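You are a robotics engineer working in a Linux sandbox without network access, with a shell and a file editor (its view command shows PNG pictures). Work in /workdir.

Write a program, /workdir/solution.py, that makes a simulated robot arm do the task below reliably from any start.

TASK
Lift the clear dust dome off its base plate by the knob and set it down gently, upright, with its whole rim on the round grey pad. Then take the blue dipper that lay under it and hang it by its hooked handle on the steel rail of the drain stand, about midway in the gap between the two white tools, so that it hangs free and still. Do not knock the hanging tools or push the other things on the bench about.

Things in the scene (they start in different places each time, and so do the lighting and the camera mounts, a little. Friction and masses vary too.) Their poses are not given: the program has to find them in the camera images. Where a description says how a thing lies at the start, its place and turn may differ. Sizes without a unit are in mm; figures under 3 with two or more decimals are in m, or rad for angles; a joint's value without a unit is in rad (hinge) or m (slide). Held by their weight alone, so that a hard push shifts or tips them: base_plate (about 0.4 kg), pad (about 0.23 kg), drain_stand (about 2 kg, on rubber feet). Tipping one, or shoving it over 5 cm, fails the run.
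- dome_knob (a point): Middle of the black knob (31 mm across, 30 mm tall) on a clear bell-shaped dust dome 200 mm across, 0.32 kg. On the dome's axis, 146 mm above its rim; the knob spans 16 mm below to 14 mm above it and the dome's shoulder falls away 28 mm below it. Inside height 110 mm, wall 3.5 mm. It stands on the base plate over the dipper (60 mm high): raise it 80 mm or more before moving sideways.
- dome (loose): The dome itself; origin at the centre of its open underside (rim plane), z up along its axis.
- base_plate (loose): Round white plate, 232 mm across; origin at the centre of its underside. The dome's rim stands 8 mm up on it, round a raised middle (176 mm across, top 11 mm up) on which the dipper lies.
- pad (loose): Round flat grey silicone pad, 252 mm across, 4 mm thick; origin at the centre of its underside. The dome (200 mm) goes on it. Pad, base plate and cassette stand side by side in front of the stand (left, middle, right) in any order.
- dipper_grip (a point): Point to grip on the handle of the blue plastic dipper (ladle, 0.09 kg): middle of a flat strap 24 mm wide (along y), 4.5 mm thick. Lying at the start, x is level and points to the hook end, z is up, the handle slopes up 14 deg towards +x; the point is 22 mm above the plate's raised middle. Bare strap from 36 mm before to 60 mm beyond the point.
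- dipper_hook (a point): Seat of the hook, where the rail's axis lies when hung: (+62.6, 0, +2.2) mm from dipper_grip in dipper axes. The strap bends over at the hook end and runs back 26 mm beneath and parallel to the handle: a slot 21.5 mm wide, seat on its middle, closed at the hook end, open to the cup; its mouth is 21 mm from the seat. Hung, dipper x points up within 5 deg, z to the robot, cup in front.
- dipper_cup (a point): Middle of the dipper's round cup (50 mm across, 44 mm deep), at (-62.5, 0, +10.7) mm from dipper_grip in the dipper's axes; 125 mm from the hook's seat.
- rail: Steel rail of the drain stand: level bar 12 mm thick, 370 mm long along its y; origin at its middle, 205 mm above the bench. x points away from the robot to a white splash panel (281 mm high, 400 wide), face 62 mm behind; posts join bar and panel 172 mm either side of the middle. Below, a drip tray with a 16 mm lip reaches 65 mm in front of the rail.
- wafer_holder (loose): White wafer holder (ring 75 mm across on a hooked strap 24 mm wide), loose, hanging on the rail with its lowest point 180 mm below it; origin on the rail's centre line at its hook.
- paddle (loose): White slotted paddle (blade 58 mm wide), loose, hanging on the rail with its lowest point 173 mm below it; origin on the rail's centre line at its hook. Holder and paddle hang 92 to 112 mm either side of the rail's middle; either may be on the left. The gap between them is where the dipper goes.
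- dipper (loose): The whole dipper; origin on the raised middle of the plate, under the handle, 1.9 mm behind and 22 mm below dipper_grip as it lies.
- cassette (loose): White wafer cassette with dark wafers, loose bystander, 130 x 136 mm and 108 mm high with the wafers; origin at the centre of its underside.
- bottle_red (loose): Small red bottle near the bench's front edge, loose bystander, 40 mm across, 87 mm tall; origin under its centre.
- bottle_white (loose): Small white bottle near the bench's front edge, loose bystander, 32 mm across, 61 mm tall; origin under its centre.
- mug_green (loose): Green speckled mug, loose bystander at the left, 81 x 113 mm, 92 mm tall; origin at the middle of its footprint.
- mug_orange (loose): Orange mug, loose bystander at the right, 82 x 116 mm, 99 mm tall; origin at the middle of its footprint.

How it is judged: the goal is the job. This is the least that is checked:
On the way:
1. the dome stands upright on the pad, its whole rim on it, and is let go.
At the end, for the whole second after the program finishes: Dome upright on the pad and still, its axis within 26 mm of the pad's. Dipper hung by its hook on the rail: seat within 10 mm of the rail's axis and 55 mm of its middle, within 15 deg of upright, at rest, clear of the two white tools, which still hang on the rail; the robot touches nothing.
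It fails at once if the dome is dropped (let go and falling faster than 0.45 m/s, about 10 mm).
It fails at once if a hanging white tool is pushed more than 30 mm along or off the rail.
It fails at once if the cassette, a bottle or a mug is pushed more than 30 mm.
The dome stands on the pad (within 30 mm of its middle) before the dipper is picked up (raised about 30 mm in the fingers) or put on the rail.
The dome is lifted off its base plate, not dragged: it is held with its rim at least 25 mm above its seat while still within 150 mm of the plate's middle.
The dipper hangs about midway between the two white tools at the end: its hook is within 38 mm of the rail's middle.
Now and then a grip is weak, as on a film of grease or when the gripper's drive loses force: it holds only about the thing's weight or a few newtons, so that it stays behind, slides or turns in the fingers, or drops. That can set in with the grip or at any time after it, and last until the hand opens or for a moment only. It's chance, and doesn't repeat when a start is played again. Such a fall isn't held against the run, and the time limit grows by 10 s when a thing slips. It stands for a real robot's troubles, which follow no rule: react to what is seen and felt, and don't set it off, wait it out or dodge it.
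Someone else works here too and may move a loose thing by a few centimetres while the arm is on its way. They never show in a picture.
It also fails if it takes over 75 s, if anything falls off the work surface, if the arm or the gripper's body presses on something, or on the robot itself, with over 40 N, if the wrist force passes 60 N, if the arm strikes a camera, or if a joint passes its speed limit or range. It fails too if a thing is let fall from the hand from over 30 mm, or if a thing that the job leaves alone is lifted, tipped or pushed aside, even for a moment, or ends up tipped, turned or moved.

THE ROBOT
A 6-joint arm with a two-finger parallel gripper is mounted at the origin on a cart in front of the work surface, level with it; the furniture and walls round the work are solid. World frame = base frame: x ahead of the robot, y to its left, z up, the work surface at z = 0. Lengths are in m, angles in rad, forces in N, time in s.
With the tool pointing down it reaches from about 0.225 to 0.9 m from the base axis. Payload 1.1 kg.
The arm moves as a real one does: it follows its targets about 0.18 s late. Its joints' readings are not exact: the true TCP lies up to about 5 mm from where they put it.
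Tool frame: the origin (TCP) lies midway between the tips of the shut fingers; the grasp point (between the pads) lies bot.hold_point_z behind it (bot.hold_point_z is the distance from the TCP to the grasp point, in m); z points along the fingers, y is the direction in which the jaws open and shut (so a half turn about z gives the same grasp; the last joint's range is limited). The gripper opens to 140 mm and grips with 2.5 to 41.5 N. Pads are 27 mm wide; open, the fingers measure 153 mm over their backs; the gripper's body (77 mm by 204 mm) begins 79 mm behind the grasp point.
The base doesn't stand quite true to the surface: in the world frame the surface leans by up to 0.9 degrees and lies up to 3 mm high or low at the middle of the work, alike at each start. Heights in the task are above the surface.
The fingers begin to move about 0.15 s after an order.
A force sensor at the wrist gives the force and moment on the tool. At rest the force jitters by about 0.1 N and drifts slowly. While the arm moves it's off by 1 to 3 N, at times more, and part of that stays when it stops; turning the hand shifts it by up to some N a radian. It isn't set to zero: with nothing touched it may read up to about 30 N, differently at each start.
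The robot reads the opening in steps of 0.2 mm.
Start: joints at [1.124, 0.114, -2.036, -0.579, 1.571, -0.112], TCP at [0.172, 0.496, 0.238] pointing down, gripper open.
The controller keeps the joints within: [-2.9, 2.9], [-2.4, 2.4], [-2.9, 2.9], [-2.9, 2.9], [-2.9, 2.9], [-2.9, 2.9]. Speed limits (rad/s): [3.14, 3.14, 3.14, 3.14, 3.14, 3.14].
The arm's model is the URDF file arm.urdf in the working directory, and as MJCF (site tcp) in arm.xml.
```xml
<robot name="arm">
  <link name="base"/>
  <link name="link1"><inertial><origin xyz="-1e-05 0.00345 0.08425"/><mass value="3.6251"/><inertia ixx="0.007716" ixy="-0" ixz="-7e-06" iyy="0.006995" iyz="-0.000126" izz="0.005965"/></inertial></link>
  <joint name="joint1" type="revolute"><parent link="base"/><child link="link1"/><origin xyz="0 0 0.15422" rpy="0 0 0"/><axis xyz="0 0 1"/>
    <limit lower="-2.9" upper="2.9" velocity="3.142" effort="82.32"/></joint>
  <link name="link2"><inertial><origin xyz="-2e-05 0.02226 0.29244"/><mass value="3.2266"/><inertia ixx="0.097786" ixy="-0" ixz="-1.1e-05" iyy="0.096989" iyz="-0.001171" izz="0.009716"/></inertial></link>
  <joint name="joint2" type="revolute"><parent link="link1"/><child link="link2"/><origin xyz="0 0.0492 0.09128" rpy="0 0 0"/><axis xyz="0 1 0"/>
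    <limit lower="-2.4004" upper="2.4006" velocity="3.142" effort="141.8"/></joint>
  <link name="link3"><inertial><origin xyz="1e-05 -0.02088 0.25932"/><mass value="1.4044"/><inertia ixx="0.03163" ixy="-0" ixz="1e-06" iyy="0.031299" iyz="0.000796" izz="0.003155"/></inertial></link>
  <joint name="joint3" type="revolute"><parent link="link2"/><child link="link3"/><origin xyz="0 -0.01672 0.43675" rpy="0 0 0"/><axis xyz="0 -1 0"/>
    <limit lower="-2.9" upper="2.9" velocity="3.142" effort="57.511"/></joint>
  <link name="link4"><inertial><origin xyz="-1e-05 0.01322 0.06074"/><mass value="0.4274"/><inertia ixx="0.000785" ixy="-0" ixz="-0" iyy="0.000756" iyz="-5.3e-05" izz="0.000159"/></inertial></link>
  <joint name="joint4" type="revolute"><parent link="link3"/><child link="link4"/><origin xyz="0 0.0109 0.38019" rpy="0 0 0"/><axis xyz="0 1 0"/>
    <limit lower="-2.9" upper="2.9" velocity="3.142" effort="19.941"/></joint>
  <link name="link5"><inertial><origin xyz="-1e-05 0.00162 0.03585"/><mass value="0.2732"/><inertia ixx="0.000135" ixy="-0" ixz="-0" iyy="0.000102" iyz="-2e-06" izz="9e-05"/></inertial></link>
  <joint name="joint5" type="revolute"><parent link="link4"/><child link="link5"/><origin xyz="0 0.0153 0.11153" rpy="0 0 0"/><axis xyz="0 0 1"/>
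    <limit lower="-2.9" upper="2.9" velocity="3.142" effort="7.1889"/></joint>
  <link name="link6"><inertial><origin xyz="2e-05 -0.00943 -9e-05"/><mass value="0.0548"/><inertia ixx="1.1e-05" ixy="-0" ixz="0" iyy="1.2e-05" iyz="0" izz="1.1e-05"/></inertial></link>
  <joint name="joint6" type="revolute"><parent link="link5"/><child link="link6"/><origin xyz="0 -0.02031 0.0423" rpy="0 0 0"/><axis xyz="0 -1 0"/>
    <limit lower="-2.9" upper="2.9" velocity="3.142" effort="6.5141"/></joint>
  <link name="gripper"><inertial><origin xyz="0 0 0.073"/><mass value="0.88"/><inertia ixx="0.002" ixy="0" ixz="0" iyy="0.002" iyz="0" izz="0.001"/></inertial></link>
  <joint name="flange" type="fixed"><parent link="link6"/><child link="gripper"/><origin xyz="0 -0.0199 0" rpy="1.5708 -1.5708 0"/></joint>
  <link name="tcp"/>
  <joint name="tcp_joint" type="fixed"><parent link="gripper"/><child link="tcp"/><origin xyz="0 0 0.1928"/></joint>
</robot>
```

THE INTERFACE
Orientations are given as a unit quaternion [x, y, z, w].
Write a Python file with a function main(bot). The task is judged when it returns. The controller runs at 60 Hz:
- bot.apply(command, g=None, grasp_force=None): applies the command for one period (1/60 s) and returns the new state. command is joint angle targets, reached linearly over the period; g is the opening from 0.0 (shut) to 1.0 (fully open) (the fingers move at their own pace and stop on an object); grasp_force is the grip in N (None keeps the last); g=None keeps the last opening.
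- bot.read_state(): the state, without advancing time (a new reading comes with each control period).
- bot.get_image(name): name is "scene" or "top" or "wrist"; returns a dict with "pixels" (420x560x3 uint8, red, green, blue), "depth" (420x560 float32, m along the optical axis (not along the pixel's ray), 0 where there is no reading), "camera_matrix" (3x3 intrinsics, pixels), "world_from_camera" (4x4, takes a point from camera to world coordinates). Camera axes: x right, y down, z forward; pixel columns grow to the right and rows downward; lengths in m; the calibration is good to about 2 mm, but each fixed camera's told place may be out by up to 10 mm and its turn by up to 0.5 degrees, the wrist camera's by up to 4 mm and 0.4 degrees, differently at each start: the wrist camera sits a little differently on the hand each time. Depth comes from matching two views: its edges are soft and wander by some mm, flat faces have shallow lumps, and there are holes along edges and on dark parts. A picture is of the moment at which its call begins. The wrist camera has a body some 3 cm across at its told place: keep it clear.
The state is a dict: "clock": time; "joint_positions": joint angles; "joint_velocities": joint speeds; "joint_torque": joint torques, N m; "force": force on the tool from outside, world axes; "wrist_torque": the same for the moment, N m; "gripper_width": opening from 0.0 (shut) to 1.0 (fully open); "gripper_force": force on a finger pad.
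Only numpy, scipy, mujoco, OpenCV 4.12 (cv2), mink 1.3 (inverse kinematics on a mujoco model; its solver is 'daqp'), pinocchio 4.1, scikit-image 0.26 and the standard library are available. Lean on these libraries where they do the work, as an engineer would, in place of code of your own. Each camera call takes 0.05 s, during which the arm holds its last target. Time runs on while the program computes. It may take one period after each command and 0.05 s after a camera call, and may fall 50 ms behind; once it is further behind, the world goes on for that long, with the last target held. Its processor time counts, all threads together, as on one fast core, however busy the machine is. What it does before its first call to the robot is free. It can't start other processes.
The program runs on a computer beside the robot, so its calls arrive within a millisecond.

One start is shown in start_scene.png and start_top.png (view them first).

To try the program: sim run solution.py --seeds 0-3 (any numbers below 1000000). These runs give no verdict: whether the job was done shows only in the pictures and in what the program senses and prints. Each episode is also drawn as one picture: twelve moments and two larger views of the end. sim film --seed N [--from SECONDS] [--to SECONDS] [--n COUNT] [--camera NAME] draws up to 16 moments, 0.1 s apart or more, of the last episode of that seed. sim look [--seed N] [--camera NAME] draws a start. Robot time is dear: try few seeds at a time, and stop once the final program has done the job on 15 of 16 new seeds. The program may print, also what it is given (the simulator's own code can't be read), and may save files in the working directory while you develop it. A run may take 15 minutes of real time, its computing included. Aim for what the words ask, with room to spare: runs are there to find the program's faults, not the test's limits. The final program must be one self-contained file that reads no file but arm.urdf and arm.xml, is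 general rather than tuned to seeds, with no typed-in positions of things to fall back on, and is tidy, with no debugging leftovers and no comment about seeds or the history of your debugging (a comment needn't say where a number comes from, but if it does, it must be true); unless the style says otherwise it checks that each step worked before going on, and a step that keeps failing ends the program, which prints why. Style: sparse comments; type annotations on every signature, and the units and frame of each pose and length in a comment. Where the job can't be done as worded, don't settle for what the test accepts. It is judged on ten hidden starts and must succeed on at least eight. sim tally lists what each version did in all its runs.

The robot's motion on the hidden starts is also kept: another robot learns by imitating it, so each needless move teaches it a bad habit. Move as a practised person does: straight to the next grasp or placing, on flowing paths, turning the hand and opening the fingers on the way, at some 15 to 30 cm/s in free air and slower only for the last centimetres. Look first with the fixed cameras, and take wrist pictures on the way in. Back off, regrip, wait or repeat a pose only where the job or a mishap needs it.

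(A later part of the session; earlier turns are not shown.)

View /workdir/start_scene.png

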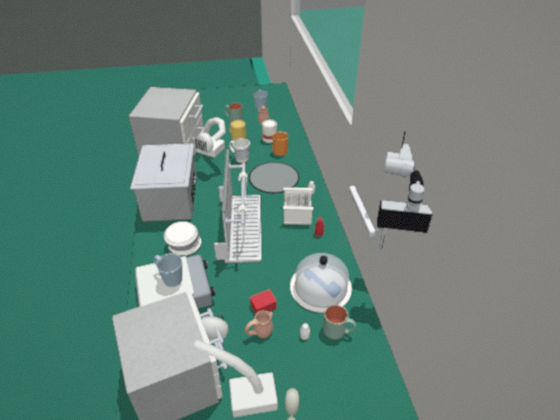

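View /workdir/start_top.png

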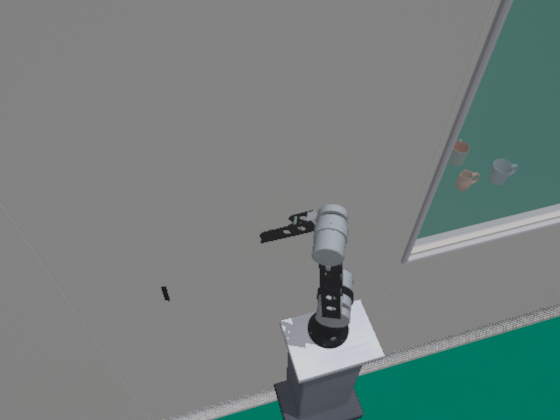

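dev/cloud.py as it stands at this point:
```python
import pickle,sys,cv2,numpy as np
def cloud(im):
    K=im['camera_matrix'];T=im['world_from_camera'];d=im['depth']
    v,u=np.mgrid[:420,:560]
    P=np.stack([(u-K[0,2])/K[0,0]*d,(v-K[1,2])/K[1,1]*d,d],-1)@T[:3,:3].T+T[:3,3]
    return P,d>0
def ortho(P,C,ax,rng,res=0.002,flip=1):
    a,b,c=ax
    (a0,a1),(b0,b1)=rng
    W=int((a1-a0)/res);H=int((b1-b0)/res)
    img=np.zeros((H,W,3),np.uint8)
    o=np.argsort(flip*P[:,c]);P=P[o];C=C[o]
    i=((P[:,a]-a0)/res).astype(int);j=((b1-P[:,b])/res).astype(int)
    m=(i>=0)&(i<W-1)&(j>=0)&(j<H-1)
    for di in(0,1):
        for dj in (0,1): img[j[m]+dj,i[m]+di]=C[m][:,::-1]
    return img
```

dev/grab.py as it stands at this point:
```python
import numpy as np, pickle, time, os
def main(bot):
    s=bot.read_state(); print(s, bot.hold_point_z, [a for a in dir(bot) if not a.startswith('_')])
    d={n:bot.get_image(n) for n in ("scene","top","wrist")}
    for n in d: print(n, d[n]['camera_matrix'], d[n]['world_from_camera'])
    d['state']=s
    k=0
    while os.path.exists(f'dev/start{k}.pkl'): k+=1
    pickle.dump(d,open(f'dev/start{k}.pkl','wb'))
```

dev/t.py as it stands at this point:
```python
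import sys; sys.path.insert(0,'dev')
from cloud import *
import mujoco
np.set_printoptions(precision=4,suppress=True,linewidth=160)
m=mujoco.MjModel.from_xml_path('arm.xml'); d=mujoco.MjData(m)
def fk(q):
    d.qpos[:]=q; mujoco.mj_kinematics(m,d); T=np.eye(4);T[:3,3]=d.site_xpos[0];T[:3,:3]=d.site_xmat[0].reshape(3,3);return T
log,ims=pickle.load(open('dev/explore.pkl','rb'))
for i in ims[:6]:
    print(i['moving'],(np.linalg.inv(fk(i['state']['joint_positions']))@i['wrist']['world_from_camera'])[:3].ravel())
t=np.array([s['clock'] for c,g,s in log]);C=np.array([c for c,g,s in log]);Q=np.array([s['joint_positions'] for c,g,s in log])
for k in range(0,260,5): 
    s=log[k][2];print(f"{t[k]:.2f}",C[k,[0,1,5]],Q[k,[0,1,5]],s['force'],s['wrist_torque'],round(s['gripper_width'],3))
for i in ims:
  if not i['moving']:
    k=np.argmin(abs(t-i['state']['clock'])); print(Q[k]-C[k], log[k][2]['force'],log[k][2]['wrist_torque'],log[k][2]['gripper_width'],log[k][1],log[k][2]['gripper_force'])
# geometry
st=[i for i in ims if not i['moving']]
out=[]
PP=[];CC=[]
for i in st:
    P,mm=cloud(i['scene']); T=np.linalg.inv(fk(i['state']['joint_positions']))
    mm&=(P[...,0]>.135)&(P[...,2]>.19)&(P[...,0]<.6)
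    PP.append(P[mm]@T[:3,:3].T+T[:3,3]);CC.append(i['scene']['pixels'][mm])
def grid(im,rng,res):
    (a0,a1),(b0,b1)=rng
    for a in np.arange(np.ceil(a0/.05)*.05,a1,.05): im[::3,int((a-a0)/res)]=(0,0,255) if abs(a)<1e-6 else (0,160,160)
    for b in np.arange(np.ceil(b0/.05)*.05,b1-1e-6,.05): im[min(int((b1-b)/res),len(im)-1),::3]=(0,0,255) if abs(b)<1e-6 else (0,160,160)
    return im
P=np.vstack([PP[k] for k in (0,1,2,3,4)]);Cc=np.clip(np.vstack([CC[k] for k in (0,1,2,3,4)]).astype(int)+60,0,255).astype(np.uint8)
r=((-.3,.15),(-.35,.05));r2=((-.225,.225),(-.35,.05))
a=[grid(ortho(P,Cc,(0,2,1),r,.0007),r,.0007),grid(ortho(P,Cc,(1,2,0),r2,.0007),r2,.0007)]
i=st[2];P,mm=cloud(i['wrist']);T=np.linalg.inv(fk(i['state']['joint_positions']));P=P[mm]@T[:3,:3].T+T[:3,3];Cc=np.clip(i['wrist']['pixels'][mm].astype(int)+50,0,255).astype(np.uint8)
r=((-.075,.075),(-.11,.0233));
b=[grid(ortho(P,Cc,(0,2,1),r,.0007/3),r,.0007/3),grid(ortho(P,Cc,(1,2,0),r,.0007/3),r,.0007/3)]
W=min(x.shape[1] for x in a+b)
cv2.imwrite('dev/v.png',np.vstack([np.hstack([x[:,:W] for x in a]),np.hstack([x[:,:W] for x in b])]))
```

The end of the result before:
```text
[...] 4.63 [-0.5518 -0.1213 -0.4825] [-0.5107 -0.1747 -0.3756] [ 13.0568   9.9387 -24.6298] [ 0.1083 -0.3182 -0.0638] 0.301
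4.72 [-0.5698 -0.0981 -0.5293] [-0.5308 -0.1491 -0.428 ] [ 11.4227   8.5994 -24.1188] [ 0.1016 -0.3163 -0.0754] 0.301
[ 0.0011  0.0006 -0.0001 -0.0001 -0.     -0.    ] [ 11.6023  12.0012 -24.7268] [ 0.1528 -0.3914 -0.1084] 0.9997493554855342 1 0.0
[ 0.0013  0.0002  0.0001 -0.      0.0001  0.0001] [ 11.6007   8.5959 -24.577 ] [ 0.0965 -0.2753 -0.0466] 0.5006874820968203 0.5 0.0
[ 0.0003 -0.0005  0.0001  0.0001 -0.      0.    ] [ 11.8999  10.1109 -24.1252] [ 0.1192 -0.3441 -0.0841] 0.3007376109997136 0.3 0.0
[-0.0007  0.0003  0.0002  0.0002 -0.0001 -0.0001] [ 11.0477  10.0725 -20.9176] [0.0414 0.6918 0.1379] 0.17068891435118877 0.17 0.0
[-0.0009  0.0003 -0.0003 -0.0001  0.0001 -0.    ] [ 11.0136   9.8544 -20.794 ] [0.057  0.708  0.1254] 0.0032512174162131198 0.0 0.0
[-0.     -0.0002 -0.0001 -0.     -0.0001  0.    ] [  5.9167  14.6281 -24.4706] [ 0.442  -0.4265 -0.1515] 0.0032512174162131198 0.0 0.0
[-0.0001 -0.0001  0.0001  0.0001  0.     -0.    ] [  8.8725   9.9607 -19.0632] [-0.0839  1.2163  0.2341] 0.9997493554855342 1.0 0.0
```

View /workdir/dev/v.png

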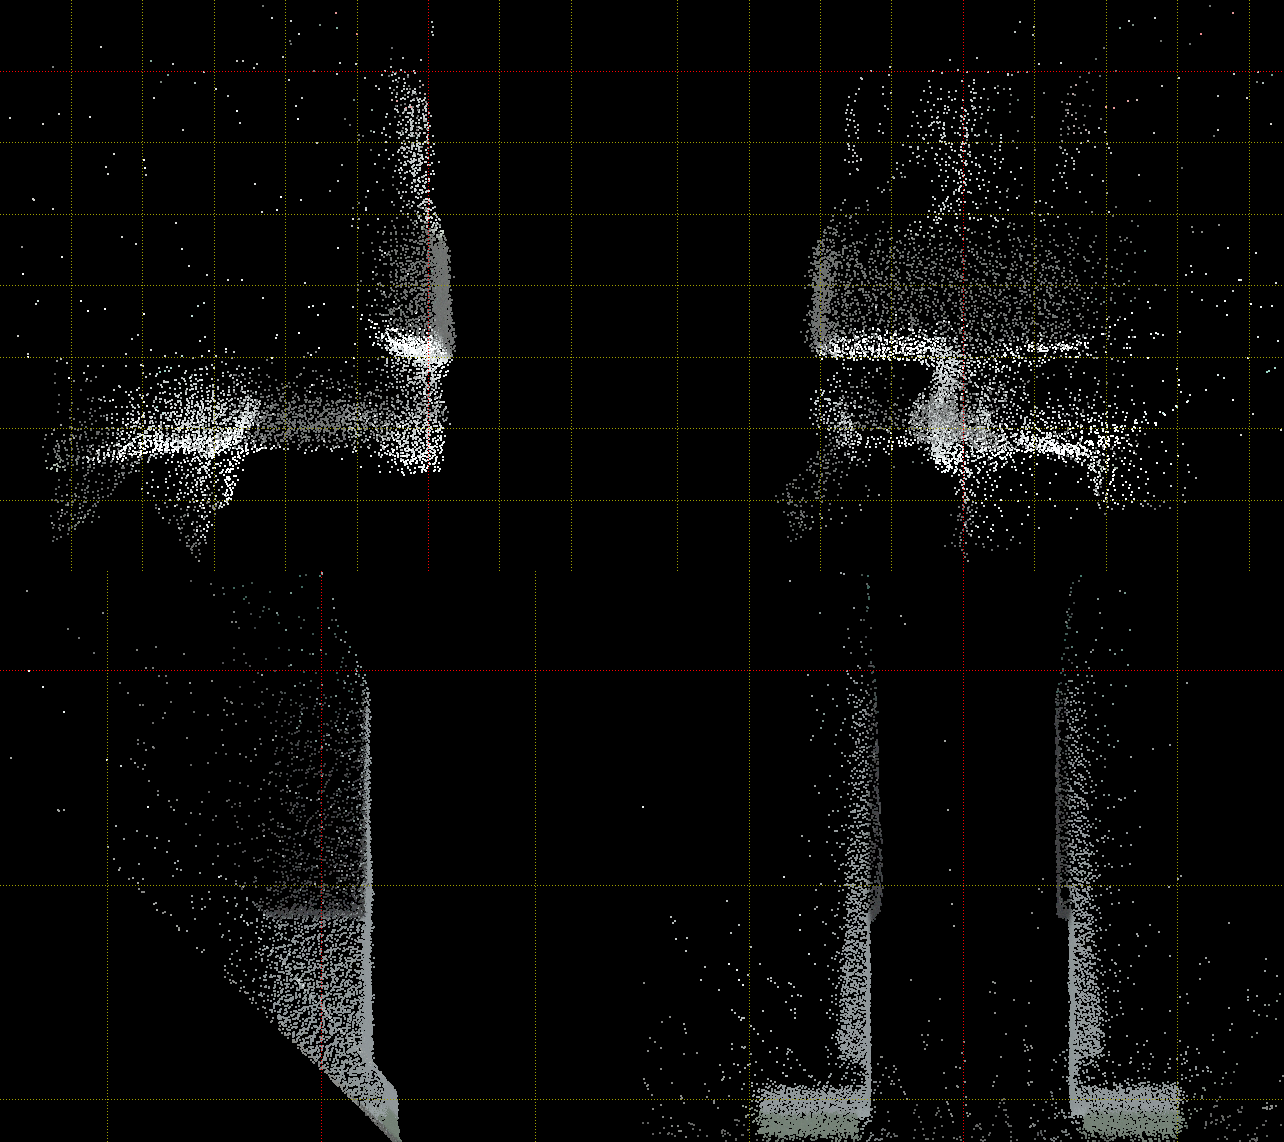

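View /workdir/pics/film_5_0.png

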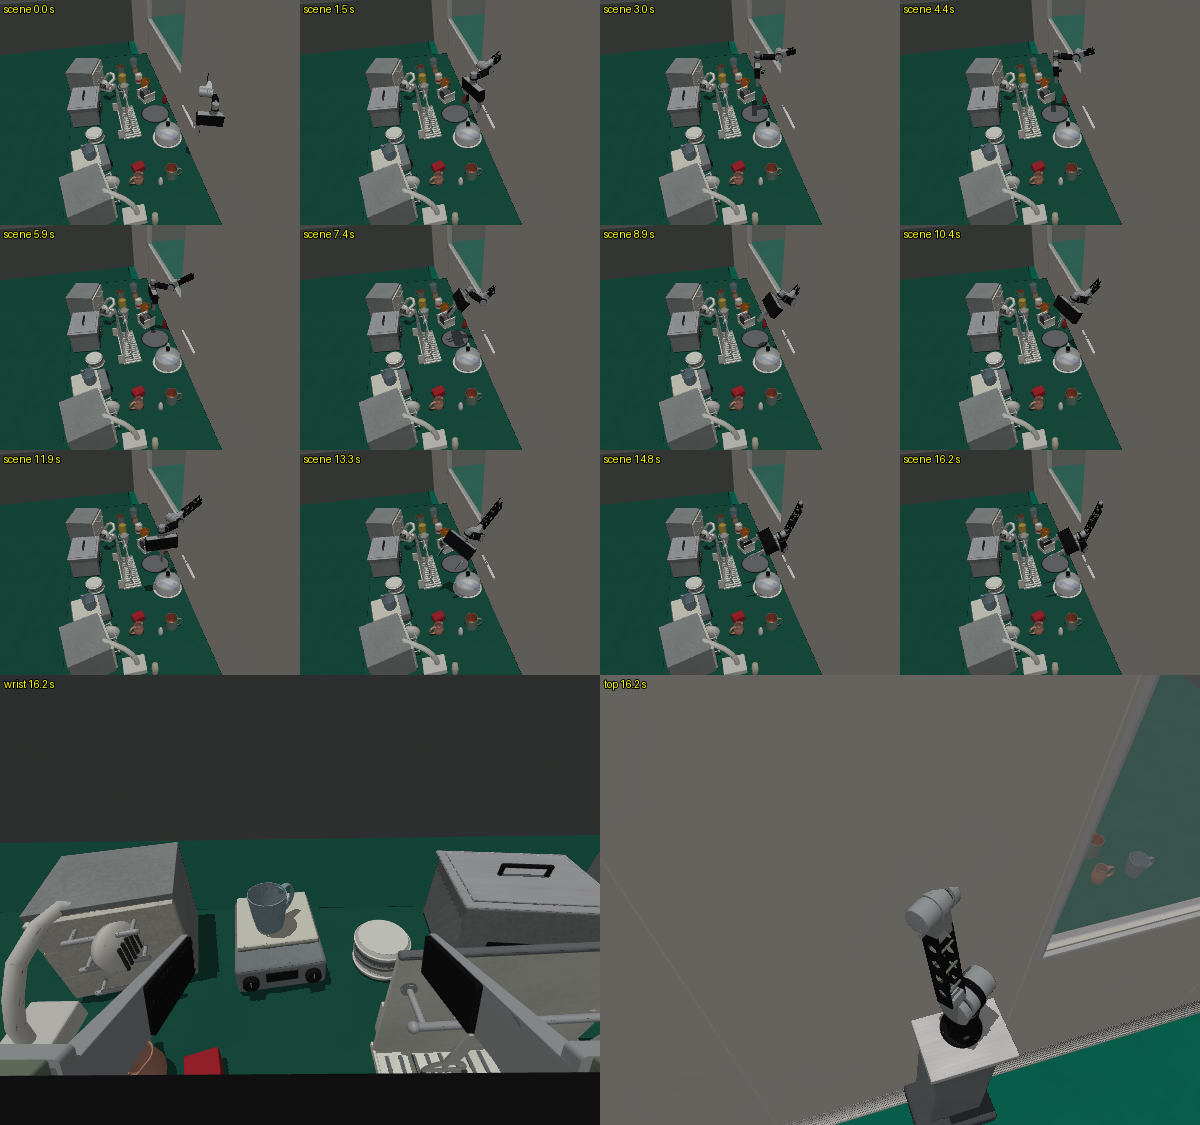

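```bash
cd /workdir; rm dev/start?.pkl; cat > dev/grab.py <<'E'
import numpy as np, pickle
def main(bot):
    s=bot.read_state()
    d={n:bot.get_image(n) for n in ("scene","wrist")}
    d['state']=s
    name='%08d'%int(abs(d['scene']['world_from_camera'][0,3])*1e8)
    print(name); pickle.dump(d,open(f'dev/s_{name}.pkl','wb'))
E
sim run dev/grab.py --seeds 0-23 > dev/out.txt; python - <<'E'
import re,os
t=open('/workdir/dev/out.txt').read()
for s,n in re.findall(r'seed (\d+): ran.*?printed:\s+(\d+)',t,re.S): os.rename(f'/workdir/dev/s_{n}.pkl',f'/workdir/dev/start{s}.pkl')
E
cat > dev/t.py <<'E'
import sys; sys.path.insert(0,'dev')
from cloud import *
ims=[]
for k in range(24):
  d=pickle.load(open(f'dev/start{k}.pkl','rb')); im=d['scene']
  K=im['camera_matrix'];T=np.linalg.inv(im['world_from_camera'])
  im2=cv2.resize(im['pixels'][135:325,200:370,::-1],None,fx=2,fy=2,interpolation=cv2.INTER_CUBIC)
  cv2.putText(im2,str(k),(5,20),0,.7,(0,255,255),2); ims.append(im2)
cv2.imwrite('dev/v.png',np.vstack([np.hstack(ims[i:i+6]) for i in range(0,24,6)]))
E
python dev/t.py
```

View /workdir/dev/v.png

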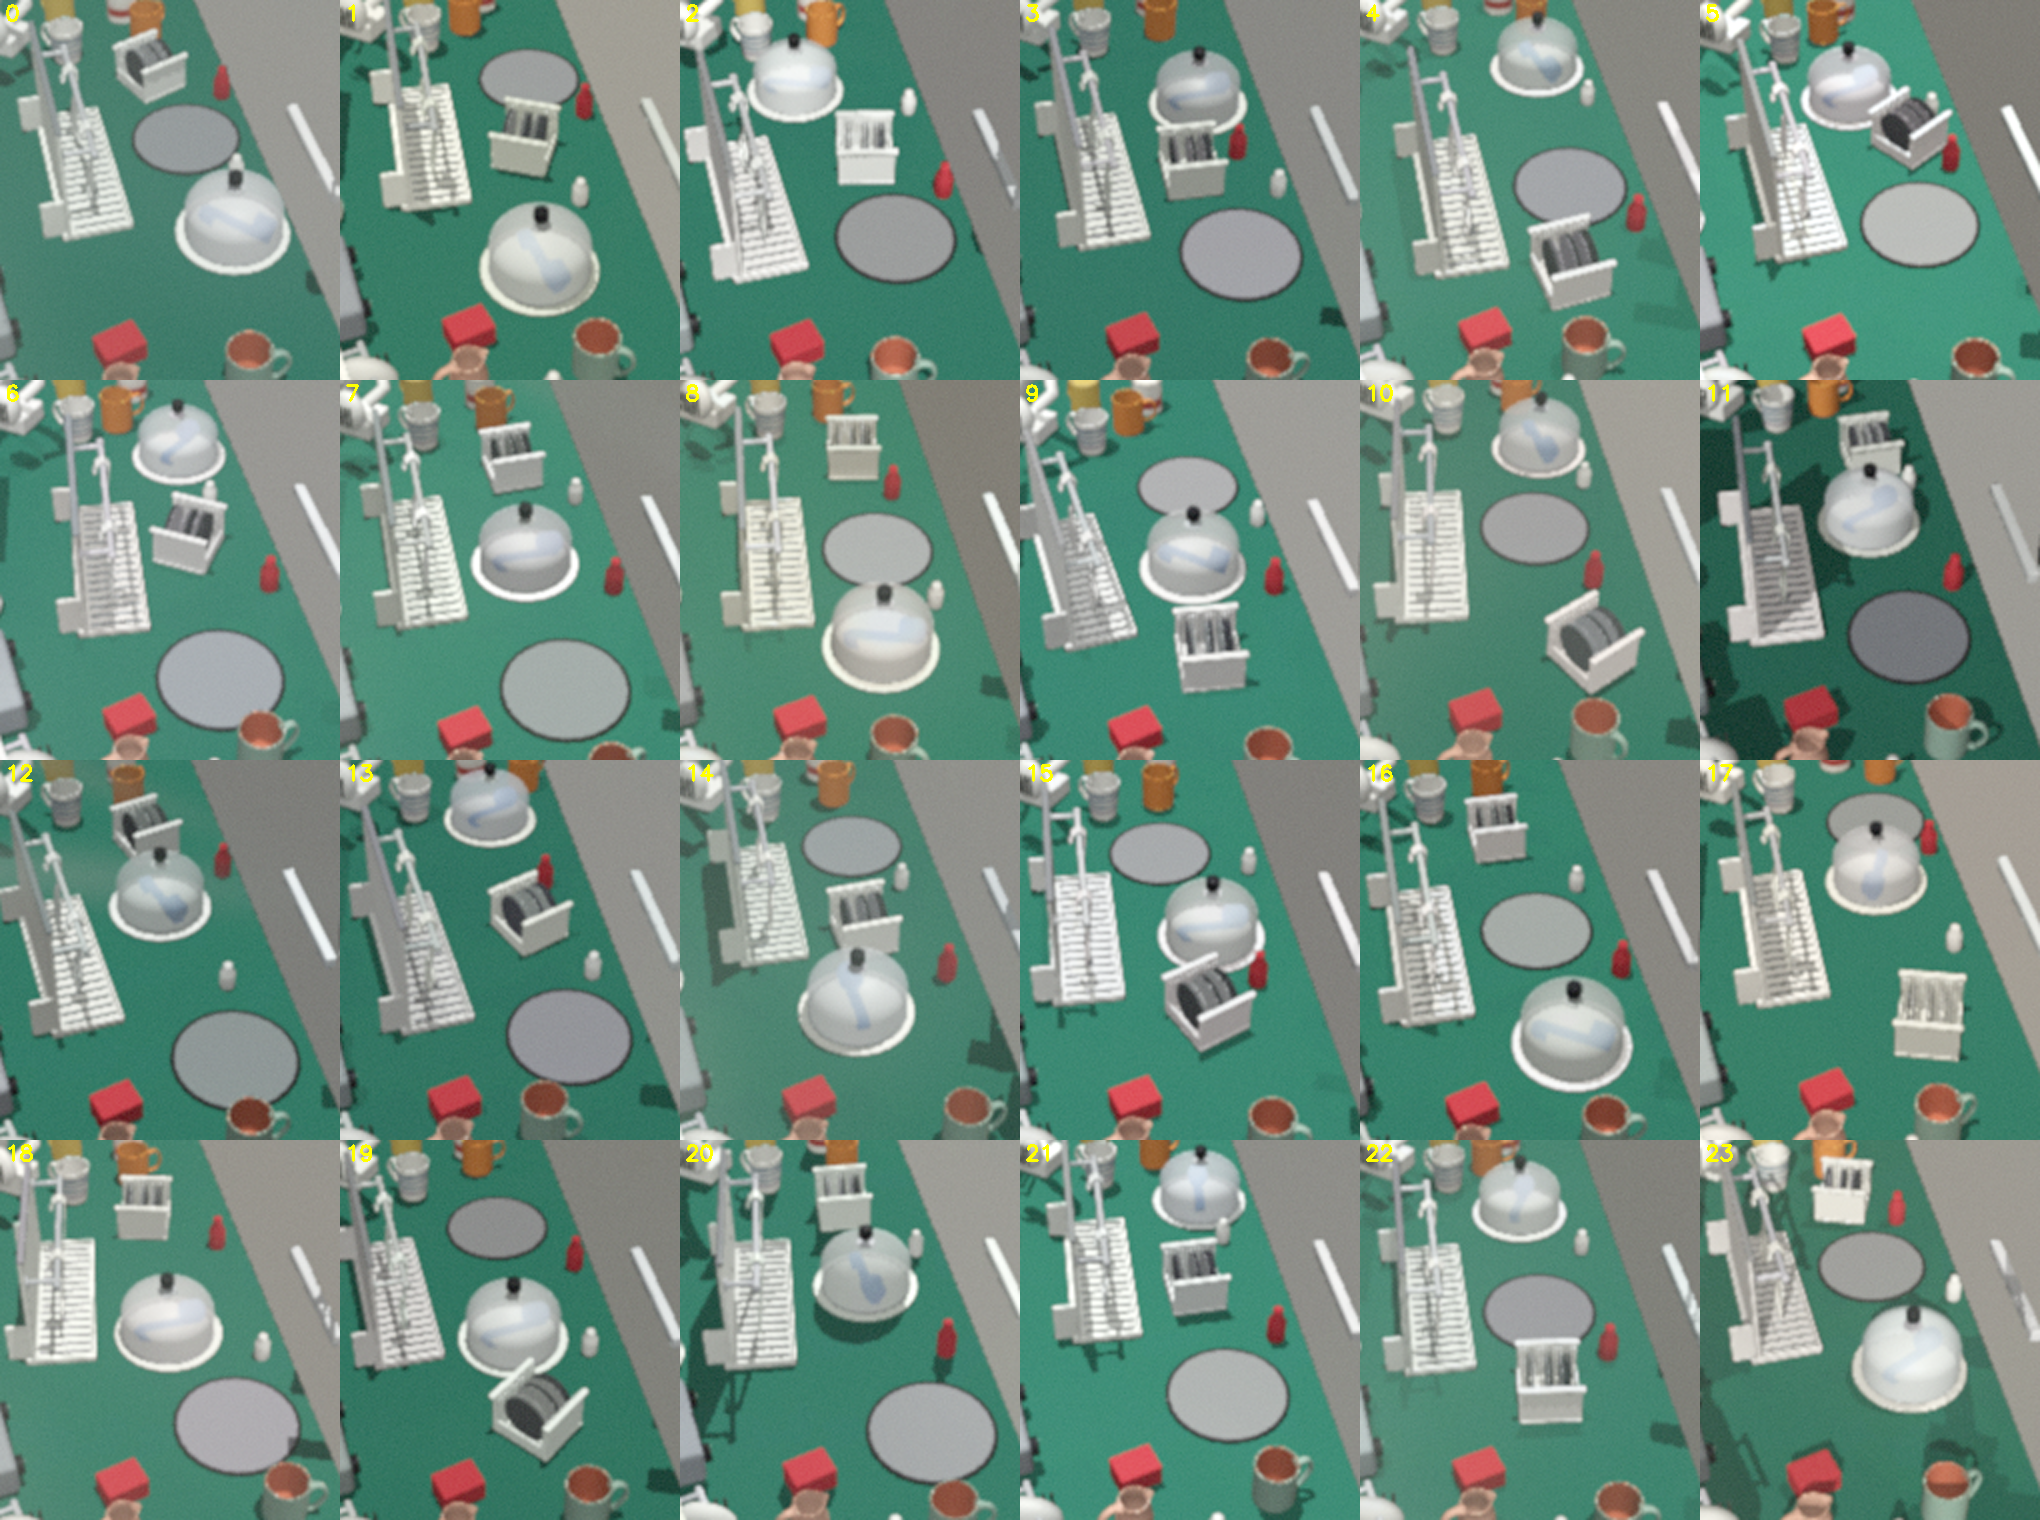

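```bash
cd /workdir; cat > dev/p0.py <<'E'
import sys; sys.path.insert(0,'dev')
from cloud import *
from scipy.optimize import least_squares
np.set_printoptions(precision=3,suppress=True,linewidth=160)
def level(P,m):
    r=np.hypot(P[...,0],P[...,1]); s=m&(abs(P[...,2])<.04)&(r<.8)&(P[...,0]>.27)
    Q=P[s][::5]; A=np.c_[Q[:,:2],np.ones(len(Q))]; c=np.array([0,0,np.median(Q[:,2])])
    for t in(.02,.01,.006,.004):
        k=abs(A@c-Q[:,2])<t; c=np.linalg.lstsq(A[k],Q[k,2],rcond=None)[0]
    return c
def onplane(im,uv,c,h):
    K=im['camera_matrix'];T=im['world_from_camera']
    r=np.c_[(uv-K[:2,2])/K[0,0],np.ones(len(uv))]@T[:3,:3].T; o=T[:3,3]; n=np.r_[-c[:2],1]
    return o+r*((c[2]+h-o@n)/(r@n))[:,None]
def scene(im):
    P,m=cloud(im); c=level(P,m); H=P[...,2]-P[...,:2]@c[:2]-c[2]
    m=m&(np.hypot(P[...,0],P[...,1])<.85)&(P[...,0]>.25)
    rgb=im['pixels'].astype(float); V=rgb.max(-1); S=(V-rgb.min(-1))/(V+5)
    dark=(V<60)&(S<.4)&m&(H>.125)&(H<.19)
    n,l,st,ce=cv2.connectedComponentsWithStats(cv2.dilate(dark.astype(np.uint8),np.ones((3,3))))
    k=1+np.argmax(st[1:,4]); knob=onplane(im,ce[k:k+1],c,.154)[0]
    flat=m&(abs(H)<.012); grey=flat&(S<.18); green=flat&(S>.3)
    Q=P[grey][:,:2];G=P[green][:,:2]
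    def ras(X): 
        return np.histogram2d(X[:,0],X[:,1],bins=(80,160),range=((.1,.9),(-.8,.8)))[0]>0
    yy,xx=np.mgrid[-16:17,-16:17];rr=np.hypot(xx,yy)
    sc=cv2.filter2D(ras(Q).astype(np.float32),-1,(rr<12.6)-1.*((rr>13)&(rr<16)))-2*cv2.filter2D((ras(G)|ras(P[m&(H>.1)])).astype(np.float32),-1,1.*(rr<12))
    i,j=np.unravel_index(sc.argmax(),sc.shape); pad=np.array([.105+i*.01,-.795+j*.01])
    hi=P[m&(H>.235)&(H<.29)&(abs(P[...,1])<.35)&(P[...,0]>.5)]
    vx,vy,x0,y0=cv2.fitLine(hi[:,:2].astype(np.float32),cv2.DIST_WELSCH,.01,.001,.001).ravel()
    e=np.array([vx,vy])*np.sign(vy); t=(hi[:,:2]-[x0,y0])@e; nrm=np.array([e[1],-e[0]])
    mid=np.array([x0,y0])+e*(np.percentile(t,99)-.2)-.066*nrm
    blue=(rgb[...,2]-rgb[...,0]>14)&(rgb[...,2]-rgb[...,1]>6)&m&(np.hypot(*(P[...,:2]-knob[:2]).transpose(2,0,1))<.11)
    B=onplane(im,np.argwhere(blue)[:,::-1].astype(float),c,.04)[:,:2]; B=B[np.hypot(*(B-knob[:2]).T)<.1]
    u=np.linalg.svd(B-B.mean(0),full_matrices=False)[2][0]; u*=np.sign(u@(knob[:2]-B.mean(0)))
    obs=np.c_[P[...,:2][m],H[m]]; 
    return dict(c=c,knob=knob,pad=pad,rail=mid,ryaw=np.arctan2(nrm[1],nrm[0]),dyaw=np.arctan2(u[1],u[0]),obs=obs,ext=np.ptp(t),n=n,B=B.mean(0)-knob[:2])
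if __name__=='__main__':
  L=[]
  for k in range(24):
    im=pickle.load(open(f'dev/start{k}.pkl','rb'))['scene']; r=scene(im);L.append(r)
    print(k,r['c'],'knob',r['knob'][:2],'pad',r['pad'],'rail',r['rail'],'%.0f %.0f'%tuple(np.degrees([r['ryaw'],r['dyaw']])),round(r['ext'],2),r['n'],r['B'])
  pickle.dump(L,open('dev/layouts.pkl','wb'))
E
python dev/p0.py
```

```text
Traceback (most recent call last):
  File "/workdir/dev/p0.py", line 41, in <module>
    im=pickle.load(open(f'dev/start{k}.pkl','rb'))['scene']; r=scene(im);L.append(r)
                                                               ~~~~~^^^^
  File "/workdir/dev/p0.py", line 21, in scene
    k=1+np.argmax(st[1:,4]); knob=onplane(im,ce[k:k+1],c,.154)[0]
        ~~~~~~~~~^^^^^^^^^^
ValueError: attempt to get argmax of an empty sequence
```

```bash
cd /workdir; cat > dev/t.py <<'E'
import sys; sys.path.insert(0,'dev')
from p0 import *
log,ims=pickle.load(open('dev/explore.pkl','rb'))
for k in (1,2,3,11):
    im=ims[k]['wrist'];P,m=cloud(im);c=level(P,m);H=P[...,2]-P[...,:2]@c[:2]-c[2]
    V=im['pixels'].max(-1)
    dk=m&(V<60)&(H>.135)&(H<.175)
    ce=np.median(P[dk],0)[:2]
    s=m&(H>.03)&(H<.115)&(np.hypot(*(P[...,:2]-ce).transpose(2,0,1))<.11)
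    Q=P[s][:,:2];h=H[s]
    f=lambda x:np.hypot(*(Q-x[:2]).T)-np.polyval(x[2:],(h-.07)/.05)
    x=least_squares(f,np.r_[ce,0,0,0,0,.09],loss='soft_l1',f_scale=.002).x
    r=np.hypot(*(P[...,:2]-x[:2]).transpose(2,0,1))
    print(k,c*1000,ce,x[:2],'knobtop',np.median(H[m&(r<.01)&(H>.14)]),np.median(V[dk]))
    print([ (int(a*1000),round(np.median(H[m&(abs(r-a)<.001)])*1000-8,1)) for a in np.arange(0.002,.12,.006)])
im=ims[1]['wrist']
cv2.imwrite('dev/v.png',np.hstack([cv2.resize(ims[1]['wrist']['pixels'][80:250,220:390,::-1],None,fx=4,fy=4,interpolation=cv2.INTER_CUBIC),cv2.resize(ims[3]['wrist']['pixels'][150:320,10:180,::-1],None,fx=4,fy=4,interpolation=cv2.INTER_CUBIC)]))
E
python dev/t.py | sed 's/np.float64//g'
```

View /workdir/dev/v.png

```text
1 [ 5.375 -3.402 -4.292] [0.378 0.224] [0.377 0.223] knobtop 0.16764693026827887 40.0
[(2, (159.7)), (8, (159.6)), (14, (442.5)), (20, (442.4)), (26, (442.1)), (32, (439.5)), (38, (437.4)), (44, (403.3)), (50, (397.9)), (56, (110.6)), (62, (107.7)), (68, (104.5)), (74, (100.4)), (80, (96.5)), (86, (90.9)), (92, (341.1)), (98, (435.1)), (104, (399.2)), (110, (372.1)), (116, (-1.9))]
2 [ 6.708 -1.385 -4.945] [0.379 0.222] [0.376 0.224] knobtop 0.16765638120914778 43.0
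[(2, (159.9)), (8, (159.7)), (14, (148.6)), (20, (119.4)), (26, (117.6)), (32, (437.9)), (38, (432.5)), (44, (406.8)), (50, (438.5)), (56, (437.3)), (62, (107.7)), (68, (105.3)), (74, (101.2)), (80, (96.8)), (86, (303.0)), (92, (437.9)), (98, (438.4)), (104, (440.7)), (110, (439.1)), (116, (399.2))]
3 [ 6.774  6.513 -4.171] [0.376 0.217] [0.375 0.227] knobtop 0.16712499898005745 33.0
[(2, (158.9)), (8, (158.4)), (14, (146.5)), (20, (118.5)), (26, (116.9)), (32, (115.4)), (38, (114.3)), (44, (113.0)), (50, (110.8)), (56, (108.5)), (62, (106.1)), (68, (103.0)), (74, (99.3)), (80, (95.0)), (86, (88.9)), (92, (82.1)), (98, (51.1)), (104, (-1.0)), (110, (-1.1)), (116, (-4.4))]
11 [ -1.725 -10.904   1.384] [0.381 0.227] [0.379 0.22 ] knobtop 0.16719479839005913 26.0
[(2, (159.4)), (8, (159.2)), (14, (148.5)), (20, (118.2)), (26, (116.9)), (32, (115.9)), (38, (114.4)), (44, (113.0)), (50, (110.8)), (56, (108.6)), (62, (106.2)), (68, (103.2)), (74, (99.5)), (80, (95.3)), (86, (89.6)), (92, (82.5)), (98, (441.3)), (104, (461.5)), (110, (451.5)), (116, (449.8))]
```

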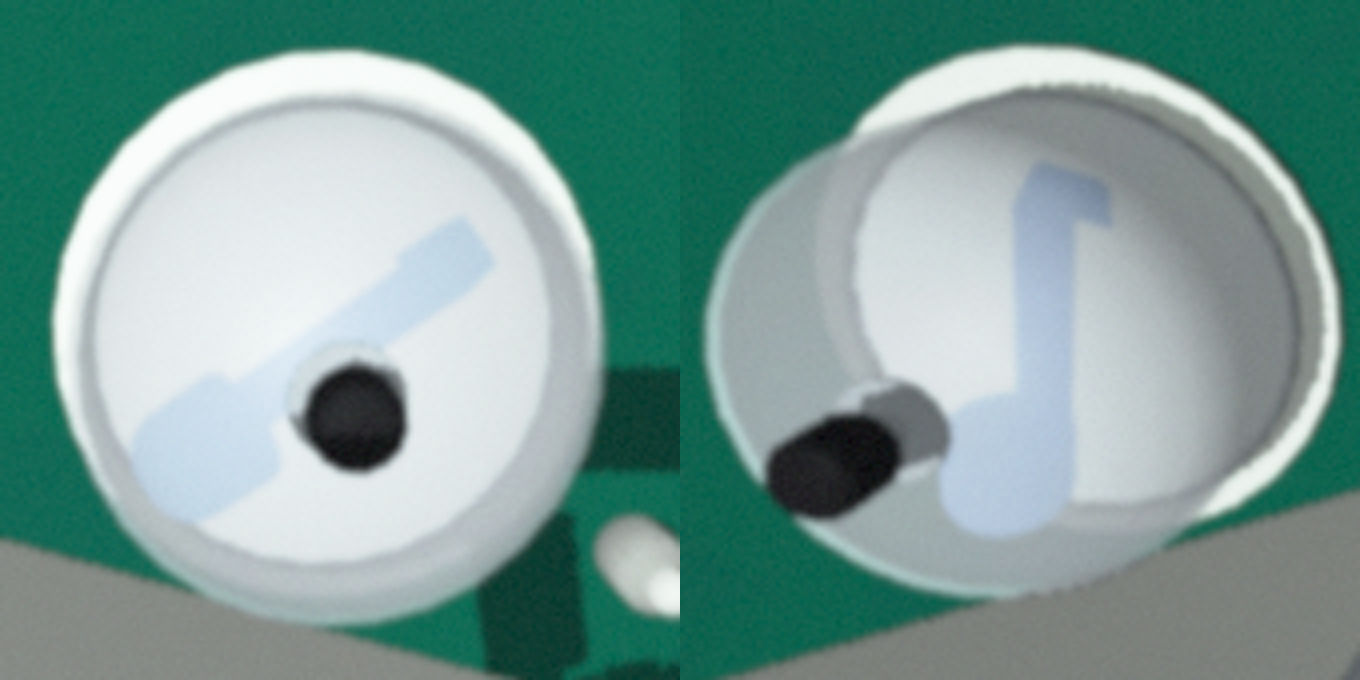

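```bash
cd /workdir; python - <<'E'
s=open('dev/p0.py').read()
s=s.replace("""    dark=(V<60)&(S<.4)&m&(H>.125)&(H<.19)
""","""    dark=(V<70)&(rgb.max(-1)-rgb.min(-1)<18)
""").replace("""    k=1+np.argmax(st[1:,4]); knob=onplane(im,ce[k:k+1],c,.154)[0]
""","""    cand=onplane(im,ce[1:][(st[1:,4]>20)&(st[1:,4]<250)],c,.154); up=m&(H>.06)&(H<.14); U=P[up];UH=H[up]
    sc=[(abs(np.interp(np.hypot(*(U[:,:2]-k[:2]).T),[0,.044,.068,.086,.097,.1,.101],[.128,.121,.111,.097,.076,.058,-1])-UH)<.01).sum() for k in cand]
    knob=cand[np.argmax(sc)]; n=sorted(sc)[-2:]
""")
open('dev/p0.py','w').write(s)
E
python dev/p0.py | sed 's/np.int64//g'
```

```text
0 [ 0.002  0.002 -0.004] knob [0.372 0.233] pad [ 0.395 -0.085] rail [ 0.635 -0.051] 1 -33 0.28 [(0), (906)] [-0.017  0.011]
1 [ 0.017  0.001 -0.02 ] knob [0.508 0.337] pad [ 0.415 -0.275] rail [ 0.671 -0.268] -1 -139 0.12 [(0), (1218)] [-0.02   0.067]
2 [ 0.019  0.003 -0.03 ] knob [ 0.558 -0.283] pad [0.425 0.225] rail [0.696 0.066] 4 7 0.35 [(9), (546)] [-0.046  0.006]
3 [ 0.013 -0.007 -0.001] knob [ 0.425 -0.198] pad [0.425 0.275] rail [0.674 0.002] 4 30 0.36 [(26), (623)] [-0.018 -0.014]
4 [ 0.009 -0.005  0.006] knob [ 0.415 -0.331] pad [0.415 0.095] rail [0.658 0.086] 3 -68 0.36 [(0), (591)] [-0.009  0.026]
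5 [ 0.011 -0.007 -0.004] knob [ 0.516 -0.259] pad [0.435 0.175] rail [ 0.686 -0.008] 7 43 0.35 [(13), (563)] [-0.013 -0.024]
6 [ 0.013 -0.003 -0.003] knob [ 0.42  -0.319] pad [0.485 0.395] rail [ 0.626 -0.197] -4 53 0.13 [(0), (479)] [-0.008 -0.017]
7 [ 0.009 -0.    -0.008] knob [0.457 0.043] pad [0.445 0.385] rail [ 0.67  -0.077] 1 20 0.25 [(0), (931)] [-0.024 -0.006]
/workdir/dev/p0.py:37: RuntimeWarning: Mean of empty slice.
  u=np.linalg.svd(B-B.mean(0),full_matrices=False)[2][0]; u*=np.sign(u@(knob[:2]-B.mean(0)))
numpy/_core/_methods.py:136: RuntimeWarning: invalid value encountered in divide
  ret = um.true_divide(
Traceback (most recent call last):
  File "/workdir/dev/p0.py", line 43, in <module>
    im=pickle.load(open(f'dev/start{k}.pkl','rb'))['scene']; r=scene(im);L.append(r)
                                                               ~~~~~^^^^
  File "/workdir/dev/p0.py", line 37, in scene
    u=np.linalg.svd(B-B.mean(0),full_matrices=False)[2][0]; u*=np.sign(u@(knob[:2]-B.mean(0)))
      ~~~~~~~~~~~~~~~~~~~~~~~~~~~~~~~~~~~~~~~~~~~~~~~~~^^^
IndexError: index 0 is out of bounds for axis 0 with size 0
```

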